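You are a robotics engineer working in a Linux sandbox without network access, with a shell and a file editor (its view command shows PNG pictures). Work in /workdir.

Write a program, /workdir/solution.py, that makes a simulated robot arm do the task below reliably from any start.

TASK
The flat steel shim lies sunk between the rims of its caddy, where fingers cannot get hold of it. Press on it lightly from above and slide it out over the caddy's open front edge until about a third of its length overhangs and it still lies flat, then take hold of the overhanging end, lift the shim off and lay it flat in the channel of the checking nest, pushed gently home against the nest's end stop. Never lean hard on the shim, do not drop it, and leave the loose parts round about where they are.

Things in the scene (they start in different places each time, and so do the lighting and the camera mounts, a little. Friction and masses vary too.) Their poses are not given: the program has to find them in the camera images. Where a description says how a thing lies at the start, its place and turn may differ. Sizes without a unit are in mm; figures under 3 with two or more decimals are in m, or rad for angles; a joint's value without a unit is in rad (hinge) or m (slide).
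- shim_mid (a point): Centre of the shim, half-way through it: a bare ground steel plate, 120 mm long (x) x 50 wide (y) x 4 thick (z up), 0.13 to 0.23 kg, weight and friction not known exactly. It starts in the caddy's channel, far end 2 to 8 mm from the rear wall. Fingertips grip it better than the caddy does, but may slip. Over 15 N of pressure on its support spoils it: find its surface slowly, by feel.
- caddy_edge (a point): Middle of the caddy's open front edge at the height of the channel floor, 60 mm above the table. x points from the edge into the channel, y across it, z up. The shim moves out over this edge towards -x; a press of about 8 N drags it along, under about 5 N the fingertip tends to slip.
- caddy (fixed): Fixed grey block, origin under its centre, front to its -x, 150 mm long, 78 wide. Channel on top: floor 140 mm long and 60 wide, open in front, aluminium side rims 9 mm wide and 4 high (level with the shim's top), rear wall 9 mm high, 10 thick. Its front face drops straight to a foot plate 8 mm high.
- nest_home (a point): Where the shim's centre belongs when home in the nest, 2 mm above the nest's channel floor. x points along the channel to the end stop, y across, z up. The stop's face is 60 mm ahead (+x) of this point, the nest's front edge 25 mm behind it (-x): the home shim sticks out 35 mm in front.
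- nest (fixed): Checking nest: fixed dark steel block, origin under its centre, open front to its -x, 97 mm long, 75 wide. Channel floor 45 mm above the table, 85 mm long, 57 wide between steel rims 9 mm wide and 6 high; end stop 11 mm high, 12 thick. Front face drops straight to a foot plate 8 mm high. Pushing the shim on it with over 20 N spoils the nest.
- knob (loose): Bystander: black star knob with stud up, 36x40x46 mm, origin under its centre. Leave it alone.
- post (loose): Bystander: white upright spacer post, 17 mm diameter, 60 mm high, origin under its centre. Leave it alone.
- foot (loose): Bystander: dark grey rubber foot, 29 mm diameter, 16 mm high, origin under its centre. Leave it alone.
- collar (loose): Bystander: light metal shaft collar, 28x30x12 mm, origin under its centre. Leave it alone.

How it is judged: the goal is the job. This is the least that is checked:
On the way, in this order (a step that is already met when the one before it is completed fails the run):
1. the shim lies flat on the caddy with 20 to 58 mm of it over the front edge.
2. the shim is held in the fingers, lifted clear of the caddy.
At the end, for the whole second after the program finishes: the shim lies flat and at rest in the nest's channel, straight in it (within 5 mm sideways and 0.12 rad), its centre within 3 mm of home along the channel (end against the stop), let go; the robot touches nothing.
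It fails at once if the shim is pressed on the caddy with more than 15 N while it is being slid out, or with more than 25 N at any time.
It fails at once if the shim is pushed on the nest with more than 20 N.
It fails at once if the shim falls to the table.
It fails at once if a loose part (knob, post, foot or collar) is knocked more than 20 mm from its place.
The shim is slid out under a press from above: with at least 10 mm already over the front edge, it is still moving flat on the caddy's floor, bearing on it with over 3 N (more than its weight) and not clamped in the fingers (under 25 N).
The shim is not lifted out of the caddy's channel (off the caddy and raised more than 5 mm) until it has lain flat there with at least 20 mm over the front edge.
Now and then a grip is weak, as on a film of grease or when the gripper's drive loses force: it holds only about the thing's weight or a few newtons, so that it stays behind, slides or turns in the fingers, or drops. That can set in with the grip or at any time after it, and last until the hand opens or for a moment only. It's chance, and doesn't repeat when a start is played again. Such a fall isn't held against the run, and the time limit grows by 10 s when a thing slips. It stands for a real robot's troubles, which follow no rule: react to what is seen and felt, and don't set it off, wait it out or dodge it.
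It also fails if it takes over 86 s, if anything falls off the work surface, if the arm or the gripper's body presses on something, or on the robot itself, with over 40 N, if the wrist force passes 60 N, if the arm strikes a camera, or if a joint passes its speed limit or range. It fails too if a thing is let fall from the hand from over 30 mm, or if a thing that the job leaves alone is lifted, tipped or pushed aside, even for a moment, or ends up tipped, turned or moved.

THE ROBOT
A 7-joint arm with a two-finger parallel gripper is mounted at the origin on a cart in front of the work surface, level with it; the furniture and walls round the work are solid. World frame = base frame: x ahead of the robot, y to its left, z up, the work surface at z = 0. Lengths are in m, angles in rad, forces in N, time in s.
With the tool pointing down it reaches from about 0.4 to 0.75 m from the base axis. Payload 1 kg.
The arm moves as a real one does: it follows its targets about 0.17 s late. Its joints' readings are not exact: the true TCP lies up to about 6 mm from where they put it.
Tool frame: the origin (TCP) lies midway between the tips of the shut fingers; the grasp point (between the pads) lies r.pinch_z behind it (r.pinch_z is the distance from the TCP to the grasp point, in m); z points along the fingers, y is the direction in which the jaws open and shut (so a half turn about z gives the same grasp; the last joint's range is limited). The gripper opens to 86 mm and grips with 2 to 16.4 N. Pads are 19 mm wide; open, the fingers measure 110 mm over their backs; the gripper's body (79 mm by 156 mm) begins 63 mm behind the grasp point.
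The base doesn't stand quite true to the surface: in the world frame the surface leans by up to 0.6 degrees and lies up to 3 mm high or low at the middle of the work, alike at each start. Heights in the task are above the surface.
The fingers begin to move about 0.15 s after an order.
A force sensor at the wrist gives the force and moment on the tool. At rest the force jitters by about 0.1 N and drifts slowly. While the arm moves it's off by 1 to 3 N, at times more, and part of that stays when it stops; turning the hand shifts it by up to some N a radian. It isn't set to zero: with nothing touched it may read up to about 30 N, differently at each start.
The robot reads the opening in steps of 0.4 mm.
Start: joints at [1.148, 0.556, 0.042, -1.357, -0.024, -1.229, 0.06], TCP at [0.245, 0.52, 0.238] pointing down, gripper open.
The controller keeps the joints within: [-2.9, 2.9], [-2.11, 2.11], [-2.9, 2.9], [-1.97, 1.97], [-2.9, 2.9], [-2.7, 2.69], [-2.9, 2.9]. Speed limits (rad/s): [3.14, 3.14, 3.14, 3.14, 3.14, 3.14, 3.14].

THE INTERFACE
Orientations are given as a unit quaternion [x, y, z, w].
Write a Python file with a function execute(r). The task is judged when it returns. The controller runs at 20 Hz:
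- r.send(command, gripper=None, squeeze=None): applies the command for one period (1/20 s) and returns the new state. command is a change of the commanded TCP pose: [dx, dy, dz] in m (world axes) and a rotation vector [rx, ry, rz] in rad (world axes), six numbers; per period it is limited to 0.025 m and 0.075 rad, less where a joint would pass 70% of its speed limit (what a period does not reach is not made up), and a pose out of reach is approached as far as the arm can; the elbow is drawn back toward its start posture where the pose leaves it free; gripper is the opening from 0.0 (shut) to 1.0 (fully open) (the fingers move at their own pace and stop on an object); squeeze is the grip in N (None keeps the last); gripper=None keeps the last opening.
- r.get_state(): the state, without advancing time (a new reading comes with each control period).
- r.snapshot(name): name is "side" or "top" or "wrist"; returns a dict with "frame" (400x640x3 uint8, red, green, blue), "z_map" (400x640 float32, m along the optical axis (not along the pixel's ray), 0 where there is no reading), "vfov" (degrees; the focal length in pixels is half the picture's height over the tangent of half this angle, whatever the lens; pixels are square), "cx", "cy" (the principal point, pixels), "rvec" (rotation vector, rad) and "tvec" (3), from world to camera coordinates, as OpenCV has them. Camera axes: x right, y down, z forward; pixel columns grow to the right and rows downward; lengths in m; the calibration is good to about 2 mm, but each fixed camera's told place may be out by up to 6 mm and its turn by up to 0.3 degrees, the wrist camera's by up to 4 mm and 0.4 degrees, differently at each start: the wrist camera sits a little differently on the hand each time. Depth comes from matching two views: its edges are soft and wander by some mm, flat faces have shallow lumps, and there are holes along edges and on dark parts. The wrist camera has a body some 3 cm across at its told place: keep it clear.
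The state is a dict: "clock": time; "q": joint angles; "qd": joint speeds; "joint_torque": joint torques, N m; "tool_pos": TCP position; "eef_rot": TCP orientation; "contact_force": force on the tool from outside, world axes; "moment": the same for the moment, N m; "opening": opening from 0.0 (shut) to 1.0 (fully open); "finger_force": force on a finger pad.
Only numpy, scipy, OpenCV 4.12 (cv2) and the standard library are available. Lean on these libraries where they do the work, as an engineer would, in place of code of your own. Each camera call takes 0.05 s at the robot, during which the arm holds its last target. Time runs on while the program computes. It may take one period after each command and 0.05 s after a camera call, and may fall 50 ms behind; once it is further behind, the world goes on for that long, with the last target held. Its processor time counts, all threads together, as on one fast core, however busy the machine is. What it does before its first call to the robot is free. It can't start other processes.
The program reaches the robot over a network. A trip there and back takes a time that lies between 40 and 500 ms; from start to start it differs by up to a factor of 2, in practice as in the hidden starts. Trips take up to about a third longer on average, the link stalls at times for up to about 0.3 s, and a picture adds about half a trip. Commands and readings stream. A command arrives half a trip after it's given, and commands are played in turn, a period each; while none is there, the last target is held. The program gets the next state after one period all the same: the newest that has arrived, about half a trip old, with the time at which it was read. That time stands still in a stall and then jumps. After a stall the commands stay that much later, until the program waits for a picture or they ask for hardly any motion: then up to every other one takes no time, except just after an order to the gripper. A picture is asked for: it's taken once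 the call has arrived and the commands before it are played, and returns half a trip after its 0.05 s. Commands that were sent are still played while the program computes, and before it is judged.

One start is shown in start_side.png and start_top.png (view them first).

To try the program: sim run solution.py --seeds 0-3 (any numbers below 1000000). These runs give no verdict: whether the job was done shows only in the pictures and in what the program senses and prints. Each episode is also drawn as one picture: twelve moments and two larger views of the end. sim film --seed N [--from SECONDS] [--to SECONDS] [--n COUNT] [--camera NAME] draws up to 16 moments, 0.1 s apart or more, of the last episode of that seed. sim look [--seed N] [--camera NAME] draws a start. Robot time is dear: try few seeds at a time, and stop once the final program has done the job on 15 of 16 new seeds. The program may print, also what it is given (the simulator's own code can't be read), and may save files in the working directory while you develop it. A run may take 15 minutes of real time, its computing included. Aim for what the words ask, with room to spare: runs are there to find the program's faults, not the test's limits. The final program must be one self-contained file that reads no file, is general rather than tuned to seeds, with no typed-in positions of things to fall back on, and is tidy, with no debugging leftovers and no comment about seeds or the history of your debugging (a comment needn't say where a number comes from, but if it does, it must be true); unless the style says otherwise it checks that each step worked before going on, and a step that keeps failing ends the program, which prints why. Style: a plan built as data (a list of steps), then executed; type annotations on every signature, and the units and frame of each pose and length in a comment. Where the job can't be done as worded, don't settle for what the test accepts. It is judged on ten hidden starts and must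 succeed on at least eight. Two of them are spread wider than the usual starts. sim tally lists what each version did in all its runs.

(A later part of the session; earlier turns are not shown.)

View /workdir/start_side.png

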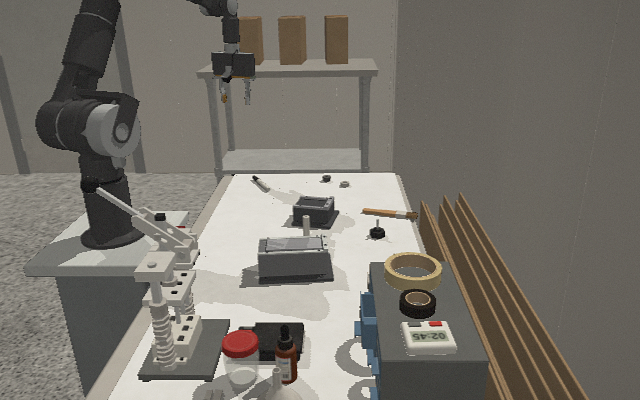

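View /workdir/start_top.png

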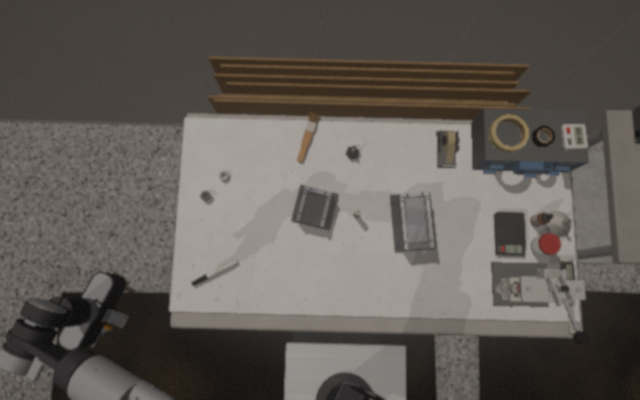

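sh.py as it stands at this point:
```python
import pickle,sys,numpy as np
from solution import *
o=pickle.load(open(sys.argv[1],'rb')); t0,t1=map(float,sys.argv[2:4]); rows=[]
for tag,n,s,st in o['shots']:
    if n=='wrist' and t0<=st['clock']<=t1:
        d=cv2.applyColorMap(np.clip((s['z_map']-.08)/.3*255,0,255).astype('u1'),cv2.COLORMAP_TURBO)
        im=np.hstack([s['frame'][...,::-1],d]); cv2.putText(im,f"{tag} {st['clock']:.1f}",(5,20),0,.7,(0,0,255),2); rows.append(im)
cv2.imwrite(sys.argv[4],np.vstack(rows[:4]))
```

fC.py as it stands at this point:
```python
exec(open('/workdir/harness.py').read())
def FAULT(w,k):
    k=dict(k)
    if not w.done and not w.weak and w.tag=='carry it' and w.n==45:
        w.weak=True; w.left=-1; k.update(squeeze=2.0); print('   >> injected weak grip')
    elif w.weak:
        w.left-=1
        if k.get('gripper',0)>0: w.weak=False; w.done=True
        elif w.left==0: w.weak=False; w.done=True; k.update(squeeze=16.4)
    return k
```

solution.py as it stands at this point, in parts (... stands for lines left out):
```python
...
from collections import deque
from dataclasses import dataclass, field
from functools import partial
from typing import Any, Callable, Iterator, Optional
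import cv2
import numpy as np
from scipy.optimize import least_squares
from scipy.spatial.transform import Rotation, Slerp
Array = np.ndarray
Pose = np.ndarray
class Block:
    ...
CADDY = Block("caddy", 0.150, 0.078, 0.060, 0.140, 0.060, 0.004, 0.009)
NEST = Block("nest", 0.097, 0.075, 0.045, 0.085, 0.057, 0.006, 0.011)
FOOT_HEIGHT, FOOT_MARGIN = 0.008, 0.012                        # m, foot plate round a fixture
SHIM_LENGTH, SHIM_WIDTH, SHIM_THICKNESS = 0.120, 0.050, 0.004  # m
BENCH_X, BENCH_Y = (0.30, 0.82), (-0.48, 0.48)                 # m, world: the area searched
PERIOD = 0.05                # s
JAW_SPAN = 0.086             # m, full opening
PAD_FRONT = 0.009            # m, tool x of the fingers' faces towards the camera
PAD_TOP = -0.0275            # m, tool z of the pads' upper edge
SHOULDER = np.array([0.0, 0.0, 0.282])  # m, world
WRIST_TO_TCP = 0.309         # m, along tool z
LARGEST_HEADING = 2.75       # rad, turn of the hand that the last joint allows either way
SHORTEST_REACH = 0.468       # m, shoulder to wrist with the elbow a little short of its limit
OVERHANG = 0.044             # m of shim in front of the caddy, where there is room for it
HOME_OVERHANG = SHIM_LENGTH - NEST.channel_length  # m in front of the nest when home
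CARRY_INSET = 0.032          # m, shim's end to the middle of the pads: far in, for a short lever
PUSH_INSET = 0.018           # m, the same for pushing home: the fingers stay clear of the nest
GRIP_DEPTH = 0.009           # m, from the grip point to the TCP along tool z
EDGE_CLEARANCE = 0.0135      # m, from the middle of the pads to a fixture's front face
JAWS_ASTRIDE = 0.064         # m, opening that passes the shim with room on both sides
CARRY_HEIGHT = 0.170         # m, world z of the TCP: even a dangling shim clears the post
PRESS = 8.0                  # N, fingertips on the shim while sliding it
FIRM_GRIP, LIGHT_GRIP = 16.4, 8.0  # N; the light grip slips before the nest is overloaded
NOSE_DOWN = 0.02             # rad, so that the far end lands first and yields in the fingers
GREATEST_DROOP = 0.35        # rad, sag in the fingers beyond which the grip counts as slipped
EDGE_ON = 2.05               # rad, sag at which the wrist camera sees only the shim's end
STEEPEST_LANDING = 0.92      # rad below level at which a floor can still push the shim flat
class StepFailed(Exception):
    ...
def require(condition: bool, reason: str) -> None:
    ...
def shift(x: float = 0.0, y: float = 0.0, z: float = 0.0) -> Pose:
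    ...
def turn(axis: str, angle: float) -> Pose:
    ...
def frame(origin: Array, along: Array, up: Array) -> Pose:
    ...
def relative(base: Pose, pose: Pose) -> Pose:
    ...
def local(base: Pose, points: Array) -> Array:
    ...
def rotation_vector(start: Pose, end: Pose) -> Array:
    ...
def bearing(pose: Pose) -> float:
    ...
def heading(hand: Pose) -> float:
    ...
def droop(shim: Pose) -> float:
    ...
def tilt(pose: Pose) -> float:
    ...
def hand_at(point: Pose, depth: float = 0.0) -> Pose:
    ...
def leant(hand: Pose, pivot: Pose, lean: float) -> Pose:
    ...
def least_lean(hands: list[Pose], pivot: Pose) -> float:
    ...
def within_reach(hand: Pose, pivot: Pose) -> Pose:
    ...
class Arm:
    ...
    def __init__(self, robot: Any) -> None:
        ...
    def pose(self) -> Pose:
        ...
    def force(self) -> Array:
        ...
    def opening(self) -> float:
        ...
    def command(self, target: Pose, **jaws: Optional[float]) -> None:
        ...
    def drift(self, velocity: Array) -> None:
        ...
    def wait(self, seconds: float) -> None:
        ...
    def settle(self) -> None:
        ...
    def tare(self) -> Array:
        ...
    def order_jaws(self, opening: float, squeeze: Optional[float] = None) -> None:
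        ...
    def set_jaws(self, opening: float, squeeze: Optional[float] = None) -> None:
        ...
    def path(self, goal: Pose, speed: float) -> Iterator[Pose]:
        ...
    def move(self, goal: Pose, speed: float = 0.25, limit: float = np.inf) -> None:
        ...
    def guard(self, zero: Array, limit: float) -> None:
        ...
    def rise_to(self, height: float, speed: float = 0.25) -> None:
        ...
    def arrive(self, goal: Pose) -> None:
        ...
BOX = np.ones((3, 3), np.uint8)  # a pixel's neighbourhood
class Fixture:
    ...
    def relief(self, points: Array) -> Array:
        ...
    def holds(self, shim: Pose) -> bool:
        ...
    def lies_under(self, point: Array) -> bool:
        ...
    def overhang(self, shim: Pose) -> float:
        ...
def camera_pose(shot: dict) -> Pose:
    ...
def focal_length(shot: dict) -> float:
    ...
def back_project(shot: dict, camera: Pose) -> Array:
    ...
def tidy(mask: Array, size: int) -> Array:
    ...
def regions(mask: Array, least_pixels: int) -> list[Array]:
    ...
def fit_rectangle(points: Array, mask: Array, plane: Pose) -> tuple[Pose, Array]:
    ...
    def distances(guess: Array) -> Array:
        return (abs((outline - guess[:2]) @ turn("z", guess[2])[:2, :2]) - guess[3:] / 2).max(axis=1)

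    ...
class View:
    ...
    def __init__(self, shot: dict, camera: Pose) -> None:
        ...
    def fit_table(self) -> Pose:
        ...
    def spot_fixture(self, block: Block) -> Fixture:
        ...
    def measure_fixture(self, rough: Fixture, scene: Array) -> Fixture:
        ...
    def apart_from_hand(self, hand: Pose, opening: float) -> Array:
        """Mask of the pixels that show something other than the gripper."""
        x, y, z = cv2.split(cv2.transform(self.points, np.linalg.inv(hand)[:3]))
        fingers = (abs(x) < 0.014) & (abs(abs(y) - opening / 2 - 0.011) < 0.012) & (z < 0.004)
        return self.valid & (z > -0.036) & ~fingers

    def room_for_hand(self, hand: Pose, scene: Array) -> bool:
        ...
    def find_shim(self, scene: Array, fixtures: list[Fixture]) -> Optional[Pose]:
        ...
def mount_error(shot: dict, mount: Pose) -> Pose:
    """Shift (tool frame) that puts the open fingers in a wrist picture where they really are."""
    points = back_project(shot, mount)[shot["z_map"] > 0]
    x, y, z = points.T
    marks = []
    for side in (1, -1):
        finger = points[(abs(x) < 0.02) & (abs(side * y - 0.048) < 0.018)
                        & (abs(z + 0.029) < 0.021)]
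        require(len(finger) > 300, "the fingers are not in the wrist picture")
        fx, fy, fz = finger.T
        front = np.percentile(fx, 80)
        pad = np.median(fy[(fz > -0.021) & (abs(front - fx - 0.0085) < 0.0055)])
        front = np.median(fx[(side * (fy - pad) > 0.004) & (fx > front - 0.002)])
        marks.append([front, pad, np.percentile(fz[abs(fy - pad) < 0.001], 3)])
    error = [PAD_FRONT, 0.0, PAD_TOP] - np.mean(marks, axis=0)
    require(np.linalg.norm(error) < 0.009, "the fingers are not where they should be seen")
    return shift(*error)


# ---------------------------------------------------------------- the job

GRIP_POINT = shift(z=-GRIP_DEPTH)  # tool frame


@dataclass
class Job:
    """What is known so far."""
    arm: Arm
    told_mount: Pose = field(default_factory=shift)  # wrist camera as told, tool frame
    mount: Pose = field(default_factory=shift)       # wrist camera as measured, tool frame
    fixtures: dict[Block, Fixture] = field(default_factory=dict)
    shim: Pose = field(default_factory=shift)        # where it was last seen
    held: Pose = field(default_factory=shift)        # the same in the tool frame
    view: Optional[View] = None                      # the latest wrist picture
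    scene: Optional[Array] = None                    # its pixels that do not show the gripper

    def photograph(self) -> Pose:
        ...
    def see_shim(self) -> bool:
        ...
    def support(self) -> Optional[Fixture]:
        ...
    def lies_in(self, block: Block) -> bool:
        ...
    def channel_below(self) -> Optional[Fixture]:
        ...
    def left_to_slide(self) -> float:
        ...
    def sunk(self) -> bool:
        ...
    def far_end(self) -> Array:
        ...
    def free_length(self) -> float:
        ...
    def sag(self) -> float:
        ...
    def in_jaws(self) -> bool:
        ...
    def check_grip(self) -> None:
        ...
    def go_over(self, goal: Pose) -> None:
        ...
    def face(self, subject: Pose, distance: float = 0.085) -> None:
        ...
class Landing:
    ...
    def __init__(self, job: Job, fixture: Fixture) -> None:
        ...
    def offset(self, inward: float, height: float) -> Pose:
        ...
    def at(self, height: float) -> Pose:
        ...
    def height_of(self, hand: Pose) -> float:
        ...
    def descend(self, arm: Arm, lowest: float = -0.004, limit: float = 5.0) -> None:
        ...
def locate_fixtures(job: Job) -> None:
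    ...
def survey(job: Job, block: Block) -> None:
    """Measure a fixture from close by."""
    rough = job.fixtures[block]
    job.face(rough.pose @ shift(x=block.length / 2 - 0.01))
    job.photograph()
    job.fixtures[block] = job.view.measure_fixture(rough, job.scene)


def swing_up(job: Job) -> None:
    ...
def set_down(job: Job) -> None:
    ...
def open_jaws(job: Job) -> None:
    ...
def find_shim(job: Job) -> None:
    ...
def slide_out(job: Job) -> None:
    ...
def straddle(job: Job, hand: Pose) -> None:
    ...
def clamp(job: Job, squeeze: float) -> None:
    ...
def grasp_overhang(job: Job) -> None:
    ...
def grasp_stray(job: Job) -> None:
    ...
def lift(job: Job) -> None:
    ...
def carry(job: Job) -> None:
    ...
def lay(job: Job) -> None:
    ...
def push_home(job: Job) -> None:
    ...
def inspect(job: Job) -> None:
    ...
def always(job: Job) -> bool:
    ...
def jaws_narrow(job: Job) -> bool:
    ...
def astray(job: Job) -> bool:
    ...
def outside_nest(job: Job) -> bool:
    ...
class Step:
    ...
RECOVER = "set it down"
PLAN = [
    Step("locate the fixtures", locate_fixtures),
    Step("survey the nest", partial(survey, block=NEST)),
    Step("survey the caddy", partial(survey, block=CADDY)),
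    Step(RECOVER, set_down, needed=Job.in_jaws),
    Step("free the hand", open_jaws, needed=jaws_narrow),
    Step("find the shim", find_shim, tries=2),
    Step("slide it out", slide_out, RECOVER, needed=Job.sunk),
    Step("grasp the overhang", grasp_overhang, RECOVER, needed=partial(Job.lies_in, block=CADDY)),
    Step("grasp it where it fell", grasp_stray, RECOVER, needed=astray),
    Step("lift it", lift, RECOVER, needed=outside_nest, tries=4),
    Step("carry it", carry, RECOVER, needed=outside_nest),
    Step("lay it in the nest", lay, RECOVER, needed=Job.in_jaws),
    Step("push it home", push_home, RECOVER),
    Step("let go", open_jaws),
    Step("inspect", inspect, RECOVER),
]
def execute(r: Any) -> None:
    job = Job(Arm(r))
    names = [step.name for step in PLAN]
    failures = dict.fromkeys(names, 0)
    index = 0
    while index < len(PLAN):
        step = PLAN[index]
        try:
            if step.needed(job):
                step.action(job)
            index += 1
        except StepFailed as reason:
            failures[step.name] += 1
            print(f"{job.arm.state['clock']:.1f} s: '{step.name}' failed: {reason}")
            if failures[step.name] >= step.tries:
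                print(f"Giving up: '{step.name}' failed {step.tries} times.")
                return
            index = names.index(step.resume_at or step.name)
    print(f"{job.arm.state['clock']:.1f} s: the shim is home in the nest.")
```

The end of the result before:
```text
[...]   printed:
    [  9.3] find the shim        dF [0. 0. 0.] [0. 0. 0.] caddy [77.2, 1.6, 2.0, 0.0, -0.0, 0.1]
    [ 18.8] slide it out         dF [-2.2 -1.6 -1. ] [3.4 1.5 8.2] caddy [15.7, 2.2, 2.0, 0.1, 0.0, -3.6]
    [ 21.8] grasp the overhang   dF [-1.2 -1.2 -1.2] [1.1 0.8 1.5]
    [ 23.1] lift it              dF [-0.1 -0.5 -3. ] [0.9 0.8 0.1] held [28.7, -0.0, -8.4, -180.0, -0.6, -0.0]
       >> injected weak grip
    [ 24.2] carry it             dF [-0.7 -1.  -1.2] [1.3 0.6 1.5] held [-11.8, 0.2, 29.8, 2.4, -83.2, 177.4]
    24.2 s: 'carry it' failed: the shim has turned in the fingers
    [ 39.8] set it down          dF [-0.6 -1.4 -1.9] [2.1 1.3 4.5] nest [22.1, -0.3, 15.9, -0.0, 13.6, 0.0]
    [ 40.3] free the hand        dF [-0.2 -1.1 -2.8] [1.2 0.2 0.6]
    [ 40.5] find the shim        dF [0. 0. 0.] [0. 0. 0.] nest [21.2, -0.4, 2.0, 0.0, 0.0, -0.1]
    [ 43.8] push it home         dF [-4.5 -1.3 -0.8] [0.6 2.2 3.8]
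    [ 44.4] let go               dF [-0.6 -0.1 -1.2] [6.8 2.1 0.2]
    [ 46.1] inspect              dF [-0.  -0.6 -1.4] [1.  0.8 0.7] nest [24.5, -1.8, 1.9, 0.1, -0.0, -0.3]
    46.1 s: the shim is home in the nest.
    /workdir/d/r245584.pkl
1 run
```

```bash
cd /workdir; python3 - <<'E'
exec(open('ed.py').read())
rep('''        return (abs((outline - guess[:2]) @ turn("z", guess[2])[:2, :2]) - guess[3:] / 2).max(axis=1)
''','''        aligned = (outline - guess[:2]) @ turn("z", guess[2])[:2, :2]
        return (abs(aligned) - guess[3:] / 2).max(axis=1)
''')
save()
E
sim run solution.py --seeds 1000-1007
```

```text
seed 1000: ran (39.38 s, 0.14 s of it while the program computed)
  peaks (forces smoothed over 0.04 s; joint_speed as a share of its limit): {'wrist_N': 9.48, 'joint_speed': 0.23}
  printed:
    38.0 s: the shim is home in the nest.
seed 1001: ran (38.68 s, 0.14 s of it while the program computed)
  peaks (forces smoothed over 0.04 s; joint_speed as a share of its limit): {'wrist_N': 8.53, 'joint_speed': 0.22}
  printed:
    37.3 s: the shim is home in the nest.
seed 1002: ran (37.43 s, 0.12 s of it while the program computed)
  peaks (forces smoothed over 0.04 s; joint_speed as a share of its limit): {'wrist_N': 8.48, 'joint_speed': 0.3}
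  printed:
    36.1 s: the shim is home in the nest.
seed 1003: ran (42.18 s, 0.19 s of it while the program computed)
  peaks (forces smoothed over 0.04 s; joint_speed as a share of its limit): {'wrist_N': 8.8, 'joint_speed': 0.24}
  printed:
    40.8 s: the shim is home in the nest.
seed 1004: ran (39.2 s, 0.17 s of it while the program computed)
  peaks (forces smoothed over 0.04 s; joint_speed as a share of its limit): {'wrist_N': 8.63, 'joint_speed': 0.21}
  printed:
    37.9 s: the shim is home in the nest.
seed 1005: ran (10.47 s, 0.23 s of it while the program computed)
  peaks (forces smoothed over 0.04 s; joint_speed as a share of its limit): {'wrist_N': 1.05, 'joint_speed': 0.24}
  printed:
    7.6 s: 'survey the caddy' failed: the caddy's outline has the wrong size
    8.3 s: 'survey the caddy' failed: the caddy's outline has the wrong size
    9.1 s: 'survey the caddy' failed: the caddy's outline has the wrong size
    Giving up: 'survey the caddy' failed 3 times.
seed 1006: ran (38.36 s, 0.1 s of it while the program computed)
  peaks (forces smoothed over 0.04 s; joint_speed as a share of its limit): {'wrist_N': 8.69, 'joint_speed': 0.26}
  printed:
    37.0 s: the shim is home in the nest.
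seed 1007: ran (38.06 s, 0.17 s of it while the program computed)
  peaks (forces smoothed over 0.04 s; joint_speed as a share of its limit): {'wrist_N': 8.53, 'joint_speed': 0.19}
  printed:
    36.7 s: the shim is home in the nest.
seed 1000 drawn, picture: /workdir/pics/film_47_1000.png
seed 1001 drawn, picture: /workdir/pics/film_47_1001.png
seed 1002 drawn, picture: /workdir/pics/film_47_1002.png
seed 1003 drawn, picture: /workdir/pics/film_47_1003.png
seed 1004 drawn, picture: /workdir/pics/film_47_1004.png
seed 1005 drawn, picture: /workdir/pics/film_47_1005.png
seed 1006 drawn, picture: /workdir/pics/film_47_1006.png
seed 1007 drawn, picture: /workdir/pics/film_47_1007.png
8 run
```

```bash
cd /workdir; sim run harness.py --seeds 1005 | tee o.txt; f=$(grep -o '/workdir/d/r.*pkl' o.txt); python3 sh.py $f 2 9 a.png; cat > dbg.py <<'E'
import pickle,sys,numpy as np
import solution as S
from solution import *
o=pickle.load(open(sys.argv[1],'rb'))
_f=S.fit_rectangle
def f(p,m,pl):
    r=_f(p,m,pl); print(r[1]); cv2.imwrite('b.png',m.astype('u1')*255); return r
S.fit_rectangle=f
tag,n,s,st=[x for x in o['shots'] if x[0]=='survey the caddy'][0]
H=camera_pose(s)@np.linalg.inv(o['told']); v=View(s,H@o['mount']); print(o['fix'],v.table)
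try: v.measure_fixture(Fixture(CADDY,o['fix']['caddy']),v.apart_from_hand(H,.086))
except StepFailed as e: print(e)
E
python3 dbg.py $f
```

View /workdir/a.png

View /workdir/b.png

```text
seed 1005: ran (41.8 s, 0.12 s of it while the program computed)
  peaks (forces smoothed over 0.04 s; joint_speed as a share of its limit): {'wrist_N': 9.1, 'joint_speed': 0.24}
  printed:
    [  0.0] locate the fixtures  dF [0 0 0] [0 0 0]
    [  4.6] survey the nest      dF [-2.2 -1.3 -2.2] [2.3 2.2 2.3] [430.5, -162.8, 47.7, 0.2, -0.8, -0.7] room [inf, inf]
    [  7.7] survey the caddy     dF [-1.4 -2.6 -2.2] [1.  1.2 0.6] [529.0, 272.6, 64.4, 0.4, -0.9, 4.4] room [inf, inf]
    [  7.8] find the shim        dF [0. 0. 0.] [0. 0. 0.] caddy [75.4, 2.7, 1.9, 0.0, -0.0, 0.4]
    [ 17.9] slide it out         dF [-1.4 -1.2 -1.8] [4.2 0.9 8.5] caddy [14.6, 1.6, 2.2, -0.0, 0.0, -0.3]
    [ 20.9] grasp the overhang   dF [-0.9 -0.4 -0.6] [1.3 1.5 1.4]
    [ 22.2] lift it              dF [-0.2 -0.4 -2.1] [0.9 0.9 0.2] held [27.3, 0.1, -11.0, 179.9, 4.2, 0.4]
    [ 28.5] carry it             dF [-1.4 -1.  -2. ] [1.5 1.5 1.4] held [27.4, 0.1, -11.0, 180.0, 4.2, 0.4]
    [ 33.1] lay it in the nest   dF [-0.7 -0.7 -0.4] [0.5 0.1 1.6] nest [13.9, -0.2, 1.8, -0.0, -0.0, -0.4]
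    [ 38.2] push it home         dF [-4.6 -0.6 -1.6] [0.6 0.6 0.8]
    [ 38.7] let go               dF [-0.9 -0.1 -0.2] [5.1 1.  1.8]
    [ 40.5] inspect              dF [-0.8 -0.6 -1.2] [1.8 0.7 0.9] nest [24.6, -0.4, 2.0, 0.1, -0.0, -0.3]
    40.5 s: the shim is home in the nest.
    /workdir/d/r247023.pkl
seed 1005 drawn, picture: /workdir/pics/film_48_1005.png
1 run
{'caddy': array([[ 0.9969248 , -0.07694575, -0.01484231,  0.52901193],
       [ 0.07681957,  0.99700535, -0.00889295,  0.27258976],
       [ 0.01548214,  0.00772543,  0.9998503 ,  0.06443022],
       [ 0.        ,  0.        ,  0.        ,  1.        ]]), 'nest': array([[ 0.99981576,  0.01250098, -0.0145658 ,  0.43045132],
       [-0.01254003,  0.99991801, -0.00259272, -0.16275909],
       [ 0.0145322 ,  0.00277489,  0.99989055,  0.0477461 ],
       [ 0.        ,  0.        ,  0.        ,  1.        ]])} [[ 9.99889847e-01 -0.00000000e+00 -1.48423134e-02  0.00000000e+00]
 [-1.32006546e-04  9.99960448e-01 -8.89295369e-03  0.00000000e+00]
 [ 1.48417263e-02  8.89393338e-03  9.99850299e-01 -5.85618682e-03]
 [ 0.00000000e+00  0.00000000e+00  0.00000000e+00  1.00000000e+00]]
[0.14424512 0.07686603]
```

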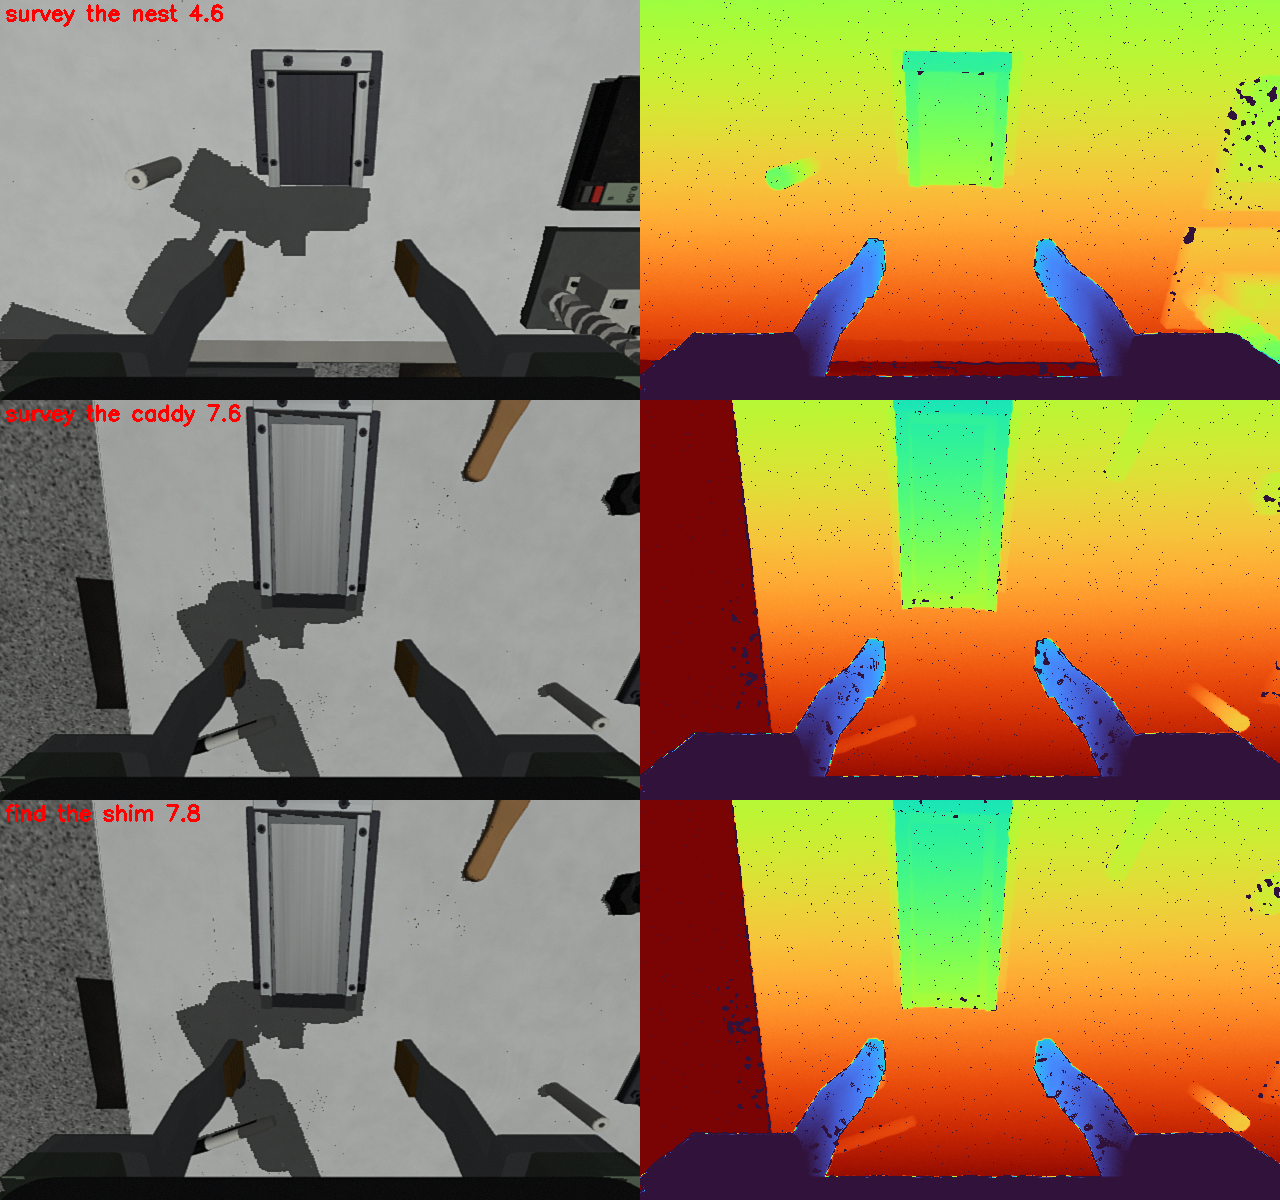

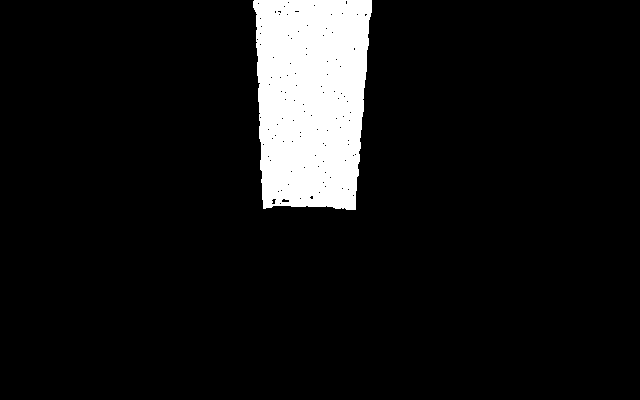

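```bash
cd /workdir; python3 - <<'E'
exec(open('ed.py').read())
rep('''    """Measure a fixture from close by."""''','''    """Measure a fixture from close by, its rear well inside the picture; retries look wider."""''')
rep("job.face(rough.pose @ shift(x=block.length / 2 - 0.01))","job.face(rough.pose @ shift(x=block.length - 0.058), 0.085 + 0.03 * job.setbacks)")
rep('''do not show the gripper
''','''do not show the gripper
    setbacks: int = 0                                # earlier failures of the step under way
''')
rep("        step = PLAN[index]\n","        step = PLAN[index]\n        job.setbacks = failures[step.name]\n")
rep("(z > -0.036) & ~fingers","(z > -0.060) & ~fingers")
save()
E
cat > re.py <<'E'
import pickle,glob,numpy as np
import solution as S
from solution import *
_f=S.fit_rectangle; last=[None]
def f(p,m,pl):
    r=_f(p,m,pl); last[0]=r[1]; return r
S.fit_rectangle=f
sz={};miss=[]
for fn in sorted(glob.glob('d/r*.pkl')):
    o=pickle.load(open(fn,'rb')); F=[Fixture(b,o['fix'][b.name]) for b in (CADDY,NEST)]
    for tag,n,s,st in o['shots']:
        if 'locate' in tag or 'survey' in tag: continue
        H=camera_pose(s)@np.linalg.inv(o['told']); v=View(s,H@o['mount']); sh=v.find_shim(v.apart_from_hand(H,st['opening']*.086),F)
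        if sh is None: miss.append((fn,tag,round(st['clock'],1)))
        else: sz.setdefault(tag,[]).append(last[0]*1e3)
for k,v in sz.items(): print(k,len(v),np.min(v,0).round(1),np.max(v,0).round(1))
print(miss)
E
mv re.py redo.py; python3 redo.py
cat > fL.py <<'E'
exec(open('/workdir/harness.py').read())
S.SHORTEST_REACH=0.525
E
sim run fL.py --seeds 11 | grep -v "locate"
```

```text
seed 11: ran (40.38 s, 0.17 s of it while the program computed)
  peaks (forces smoothed over 0.04 s; joint_speed as a share of its limit): {'wrist_N': 8.95, 'joint_speed': 0.26}
  printed:
    [  5.4] survey the nest      dF [-2.3 -1.8 -2.2] [1.9 1.8 2.2] [378.7, -201.4, 46.8, -0.2, -0.5, -13.4] room [inf, inf]
    [  7.5] survey the caddy     dF [-1.3 -1.8 -1.5] [0.9 1.8 0.4] [461.8, 102.4, 63.1, 0.1, -0.5, -16.6] room [inf, inf]
    [  7.7] find the shim        dF [0. 0. 0.] [0. 0. 0.] caddy [75.1, -0.8, 2.0, -0.0, 0.0, 0.4]
    [ 17.3] slide it out         dF [-1.6 -1.5 -1.3] [3.8 1.2 8.6] caddy [12.4, 0.4, 2.1, -0.1, 0.1, 0.1]
    [ 20.3] grasp the overhang   dF [-0.6 -1.  -0.6] [0.7 0.7 1.3]
    [ 21.6] lift it              dF [-0.8 -0.3 -2.4] [0.5 0.5 0.3] held [25.4, -0.0, -19.3, 179.9, 22.1, -0.2]
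    [ 27.0] carry it             dF [-0.8 -1.4 -1.1] [1.5 1.1 1.6] held [25.4, -0.0, -19.3, 179.8, 22.1, -0.2]
    [ 31.3] lay it in the nest   dF [-0.7 -0.4 -0.1] [0.  0.4 1.9] nest [14.0, 0.1, 2.0, -0.0, 0.0, 0.2]
    [ 36.8] push it home         dF [-4.5 -0.5 -1.3] [1.4 1.1 1.4]
    [ 37.3] let go               dF [-0.6 -2.5 -4.6] [6.4 0.3 2.5]
    [ 39.0] inspect              dF [-0.1 -1.2 -1.9] [1.8 0.5 0.5] nest [24.6, -0.8, 2.0, -0.1, 0.0, 0.2]
    39.0 s: the shim is home in the nest.
    /workdir/d/r247716.pkl
seed 11 drawn, picture: /workdir/pics/film_49_11.png
1 run
/workdir/solution.py:343: RuntimeWarning: invalid value encountered in divide
  scale = depth / focal_length(shot)
numpy/lib/_shape_base_impl.py:733: RuntimeWarning: invalid value encountered in cast
  return _nx.concatenate(arrs, 2)
/workdir/solution.py:345: RuntimeWarning: overflow encountered in cast
  return cv2.transform(points.astype(np.float32), camera[:3])
Traceback (most recent call last):
  File "/workdir/redo.py", line 13, in <module>
    H=camera_pose(s)@np.linalg.inv(o['told']); v=View(s,H@o['mount']); sh=v.find_shim(v.apart_from_hand(H,st['opening']*.086),F)
                                                 ~~~~^^^^^^^^^^^^^^^^
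  File "/workdir/solution.py", line 391, in __init__
    self.table = self.fit_table()  # z out of the table's surface
                 ~~~~~~~~~~~~~~^^
  File "/workdir/solution.py", line 398, in fit_table
    require(bench.sum() > 300, "the table is not in the picture")
    ~~~~~~~^^^^^^^^^^^^^^^^^^^^^^^^^^^^^^^^^^^^^^^^^^^^^^^^^^^^^^
  File "/workdir/solution.py", line 74, in require
    raise StepFailed(reason)
solution.StepFailed: the table is not in the picture
```

```bash
cd /workdir; rm d/r244474.pkl; python3 redo.py; sim run solution.py --seeds 2000-2007 | grep -v drawn
```

```text
find the shim 35 [118.1  49. ] [119.9  49.5]
slide it out 19 [117.7  47.5] [118.7  49. ]
lift it 50 [117.9  48.1] [118.9  48.6]
free the hand 6 [118.   48.4] [118.5  49. ]
carry it 48 [116.3  46.6] [120.   48.6]
lay it in the nest 11 [118.3  49. ] [119.3  49.3]
inspect 14 [116.8  48.6] [118.1  49. ]
set it down 15 [118.2  44.4] [121.7  49. ]
[('d/r238860.pkl', 'carry it', 24.7), ('d/r238860.pkl', 'set it down', 25.4), ('d/r238860.pkl', 'find the shim', 26.1), ('d/r242205.pkl', 'carry it', 23.8), ('d/r242781.pkl', 'set it down', 25.7)]
seed 2000: ran (38.57 s, 0.19 s of it while the program computed)
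  peaks (forces smoothed over 0.04 s; joint_speed as a share of its limit): {'wrist_N': 8.46, 'joint_speed': 0.22}
  printed:
    37.2 s: the shim is home in the nest.
seed 2001: ran (46.38 s, 0.22 s of it while the program computed)
  peaks (forces smoothed over 0.04 s; joint_speed as a share of its limit): {'wrist_N': 8.65, 'joint_speed': 0.28}
  printed:
    21.6 s: 'lift it' failed: the shim has stayed behind
    45.0 s: the shim is home in the nest.
seed 2002: ran (38.21 s, 0.13 s of it while the program computed)
  peaks (forces smoothed over 0.04 s; joint_speed as a share of its limit): {'wrist_N': 8.3, 'joint_speed': 0.23}
  printed:
    36.9 s: the shim is home in the nest.
seed 2003: ran (40.08 s, 0.14 s of it while the program computed)
  peaks (forces smoothed over 0.04 s; joint_speed as a share of its limit): {'wrist_N': 8.93, 'joint_speed': 0.34}
  printed:
    38.7 s: the shim is home in the nest.
seed 2004: ran (37.66 s, 0.13 s of it while the program computed)
  peaks (forces smoothed over 0.04 s; joint_speed as a share of its limit): {'wrist_N': 8.97, 'joint_speed': 0.28}
  printed:
    36.3 s: the shim is home in the nest.
seed 2005: ran (38.17 s, 0.18 s of it while the program computed)
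  peaks (forces smoothed over 0.04 s; joint_speed as a share of its limit): {'wrist_N': 8.92, 'joint_speed': 0.21}
  printed:
    36.8 s: the shim is home in the nest.
seed 2006: ran (41.07 s, 0.19 s of it while the program computed)
  peaks (forces smoothed over 0.04 s; joint_speed as a share of its limit): {'wrist_N': 8.52, 'joint_speed': 0.2}
  printed:
    39.7 s: the shim is home in the nest.
seed 2007: ran (38.6 s, 0.14 s of it while the program computed)
  peaks (forces smoothed over 0.04 s; joint_speed as a share of its limit): {'wrist_N': 9.49, 'joint_speed': 0.36}
  printed:
    37.2 s: the shim is home in the nest.
8 run
```

```bash
cd /workdir; sim run solution.py --seeds 2008-2015 | grep -v drawn; sim tally | tail -4; sim film --seed 2001 --from 19 --to 30 --n 12 --camera wrist; python3 - <<'E'
import cv2,glob,numpy as np
ims=[cv2.resize(cv2.imread(glob.glob(f'pics/film_*_{s}.png')[0])[675:],(780,292)) for s in range(2000,2016)]
for n,k in (('a',0),('b',8)): cv2.imwrite(n+'.png',np.vstack([np.hstack(ims[k+i:k+i+2]) for i in range(0,8,2)]))
E
ls pics | grep part
```

View /workdir/a.png

View /workdir/b.png

```text
seed 2008: ran (38.52 s, 0.13 s of it while the program computed)
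  peaks (forces smoothed over 0.04 s; joint_speed as a share of its limit): {'wrist_N': 9.82, 'joint_speed': 0.19}
  printed:
    37.2 s: the shim is home in the nest.
seed 2009: ran (38.09 s, 0.29 s of it while the program computed)
  peaks (forces smoothed over 0.04 s; joint_speed as a share of its limit): {'wrist_N': 8.75, 'joint_speed': 0.21}
  printed:
    36.8 s: the shim is home in the nest.
seed 2010: ran (43.56 s, 0.14 s of it while the program computed)
  peaks (forces smoothed over 0.04 s; joint_speed as a share of its limit): {'wrist_N': 8.65, 'joint_speed': 0.32}
  printed:
    42.2 s: the shim is home in the nest.
seed 2011: ran (43.79 s, 0.15 s of it while the program computed)
  peaks (forces smoothed over 0.04 s; joint_speed as a share of its limit): {'wrist_N': 8.75, 'joint_speed': 0.21}
  printed:
    20.4 s: 'lift it' failed: the shim has stayed behind
    42.4 s: the shim is home in the nest.
seed 2012: ran (44.04 s, 0.12 s of it while the program computed)
  peaks (forces smoothed over 0.04 s; joint_speed as a share of its limit): {'wrist_N': 8.53, 'joint_speed': 0.25}
  printed:
    42.7 s: the shim is home in the nest.
seed 2013: ran (38.61 s, 0.14 s of it while the program computed)
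  peaks (forces smoothed over 0.04 s; joint_speed as a share of its limit): {'wrist_N': 9.3, 'joint_speed': 0.22}
  printed:
    37.3 s: the shim is home in the nest.
seed 2014: ran (47.39 s, 0.13 s of it while the program computed)
  peaks (forces smoothed over 0.04 s; joint_speed as a share of its limit): {'wrist_N': 8.6, 'joint_speed': 0.28}
  printed:
    38.6 s: 'inspect' failed: the shim lies 2.3 mm short of the stop
    46.0 s: the shim is home in the nest.
seed 2015: ran (40.25 s, 0.15 s of it while the program computed)
  peaks (forces smoothed over 0.04 s; joint_speed as a share of its limit): {'wrist_N': 8.54, 'joint_speed': 0.25}
  printed:
    38.9 s: the shim is home in the nest.
8 run
version 11, fE.py: 1 runs, on seeds 15; peak wrist force 8 N, highest fall 0 mm, largest shift of a thing to be left alone 0 mm
version 12, solution.py: 8 runs, on seeds 1000-1007; peak wrist force 10 N, highest fall 0 mm, largest shift of a thing to be left alone 0 mm
version 13, fL.py: 1 runs, on seeds 11; peak wrist force 9 N, highest fall 0 mm, largest shift of a thing to be left alone 0 mm
version 14, solution.py as it stands: 16 runs, on seeds 2000-2015; peak wrist force 10 N, highest fall 0 mm, largest shift of a thing to be left alone 0 mm
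picture: /workdir/pics/part_1_2001.png
part_0_5.png
part_1_2001.png
```

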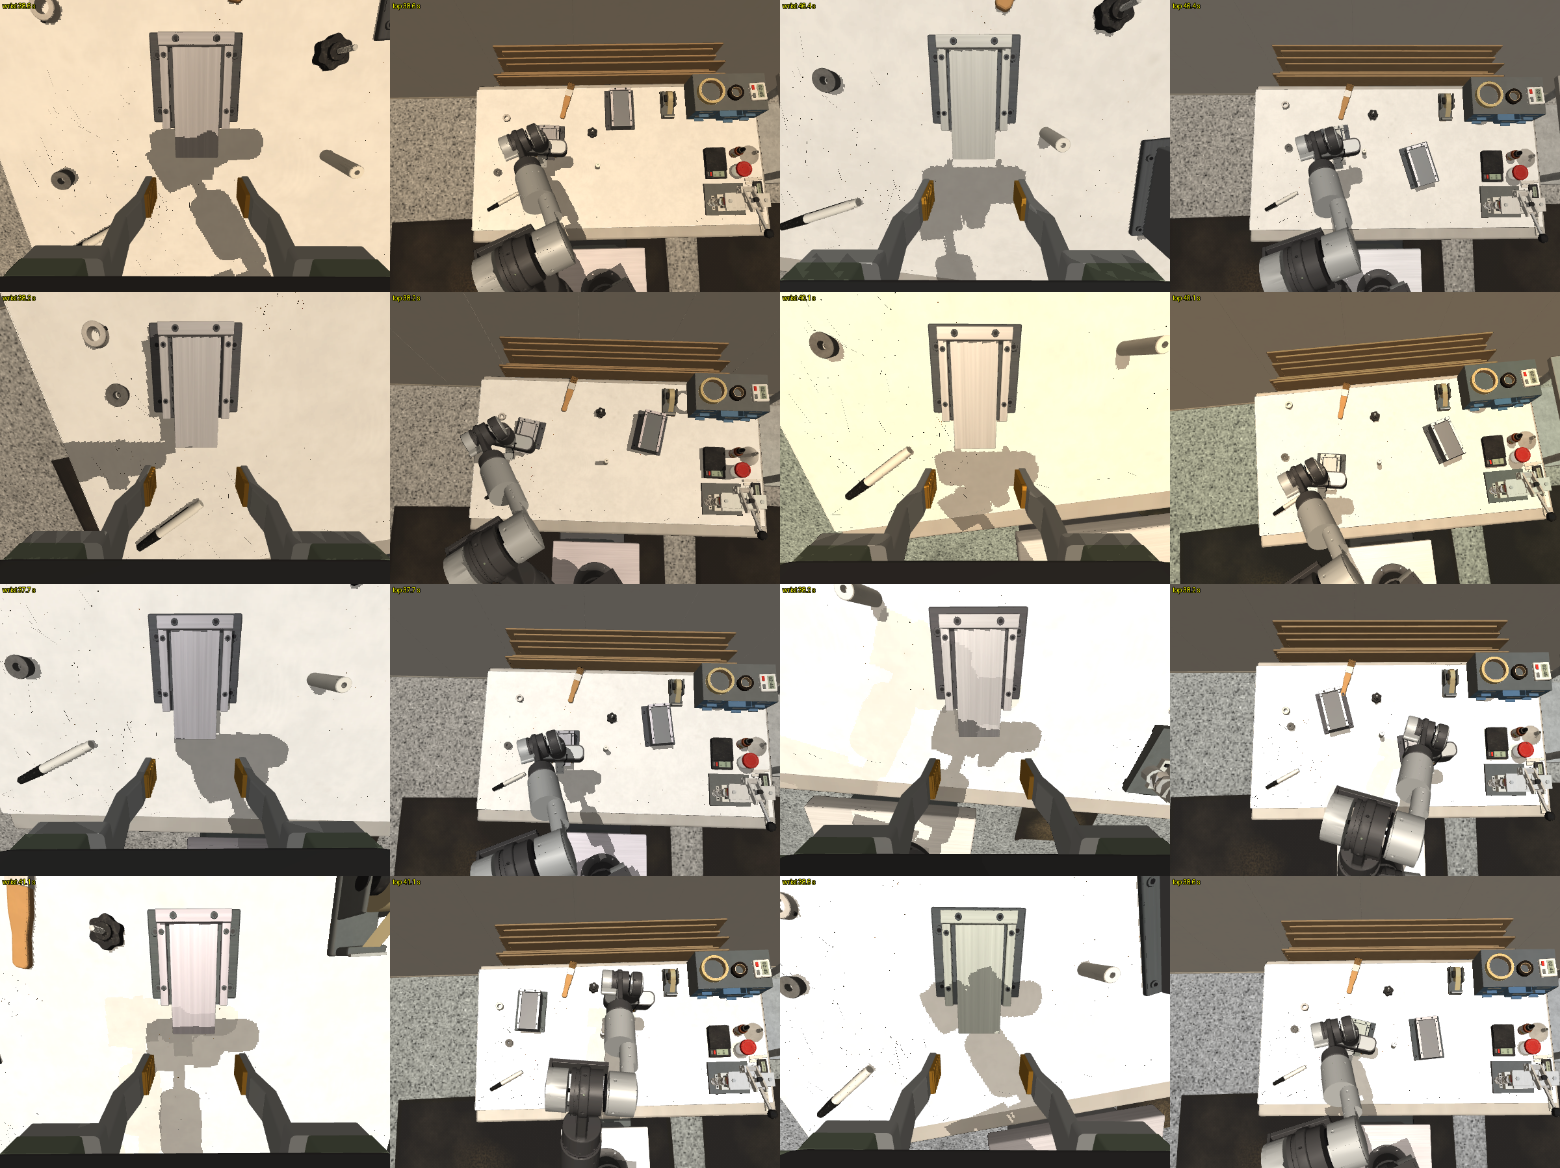

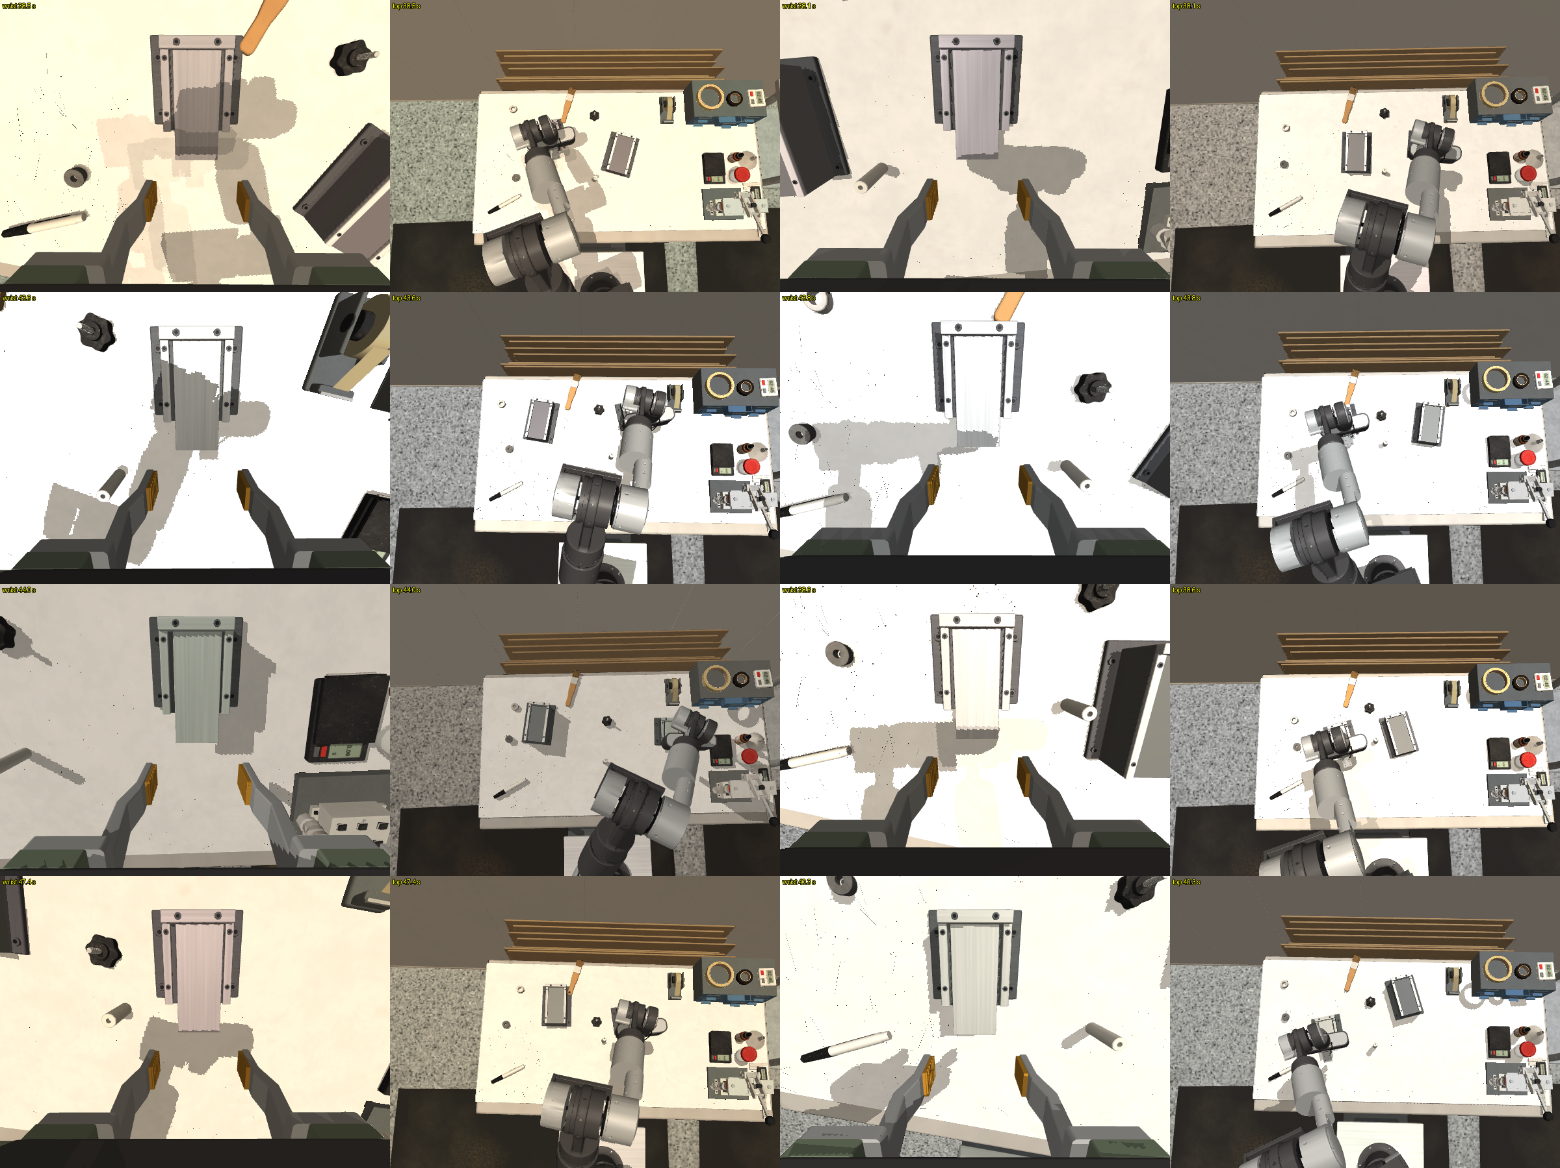

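View /workdir/pics/part_1_2001.png

```bash
cd /workdir; mkdir -p dev; for f in *.py; do [ $f != solution.py ] && mv $f dev/; done; mv d a.png b.png o.txt dev/; rm -rf __pycache__; ls; grep -nE "open\(|seed|pickle|lambda" solution.py; wc -l solution.py; sim tally | tail -1
```

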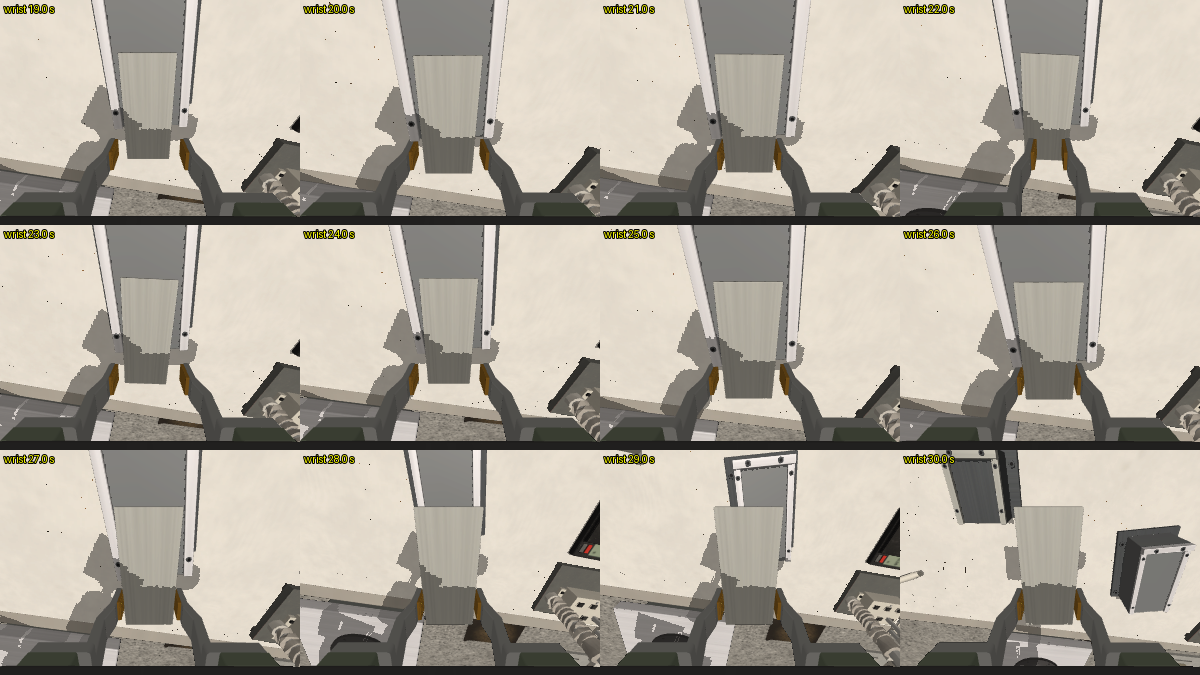

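```text
dev
pics
solution.py
start_side.png
start_top.png
957 solution.py
version 14, solution.py as it stands: 16 runs, on seeds 2000-2015; peak wrist force 10 N, highest fall 0 mm, largest shift of a thing to be left alone 0 mm
```

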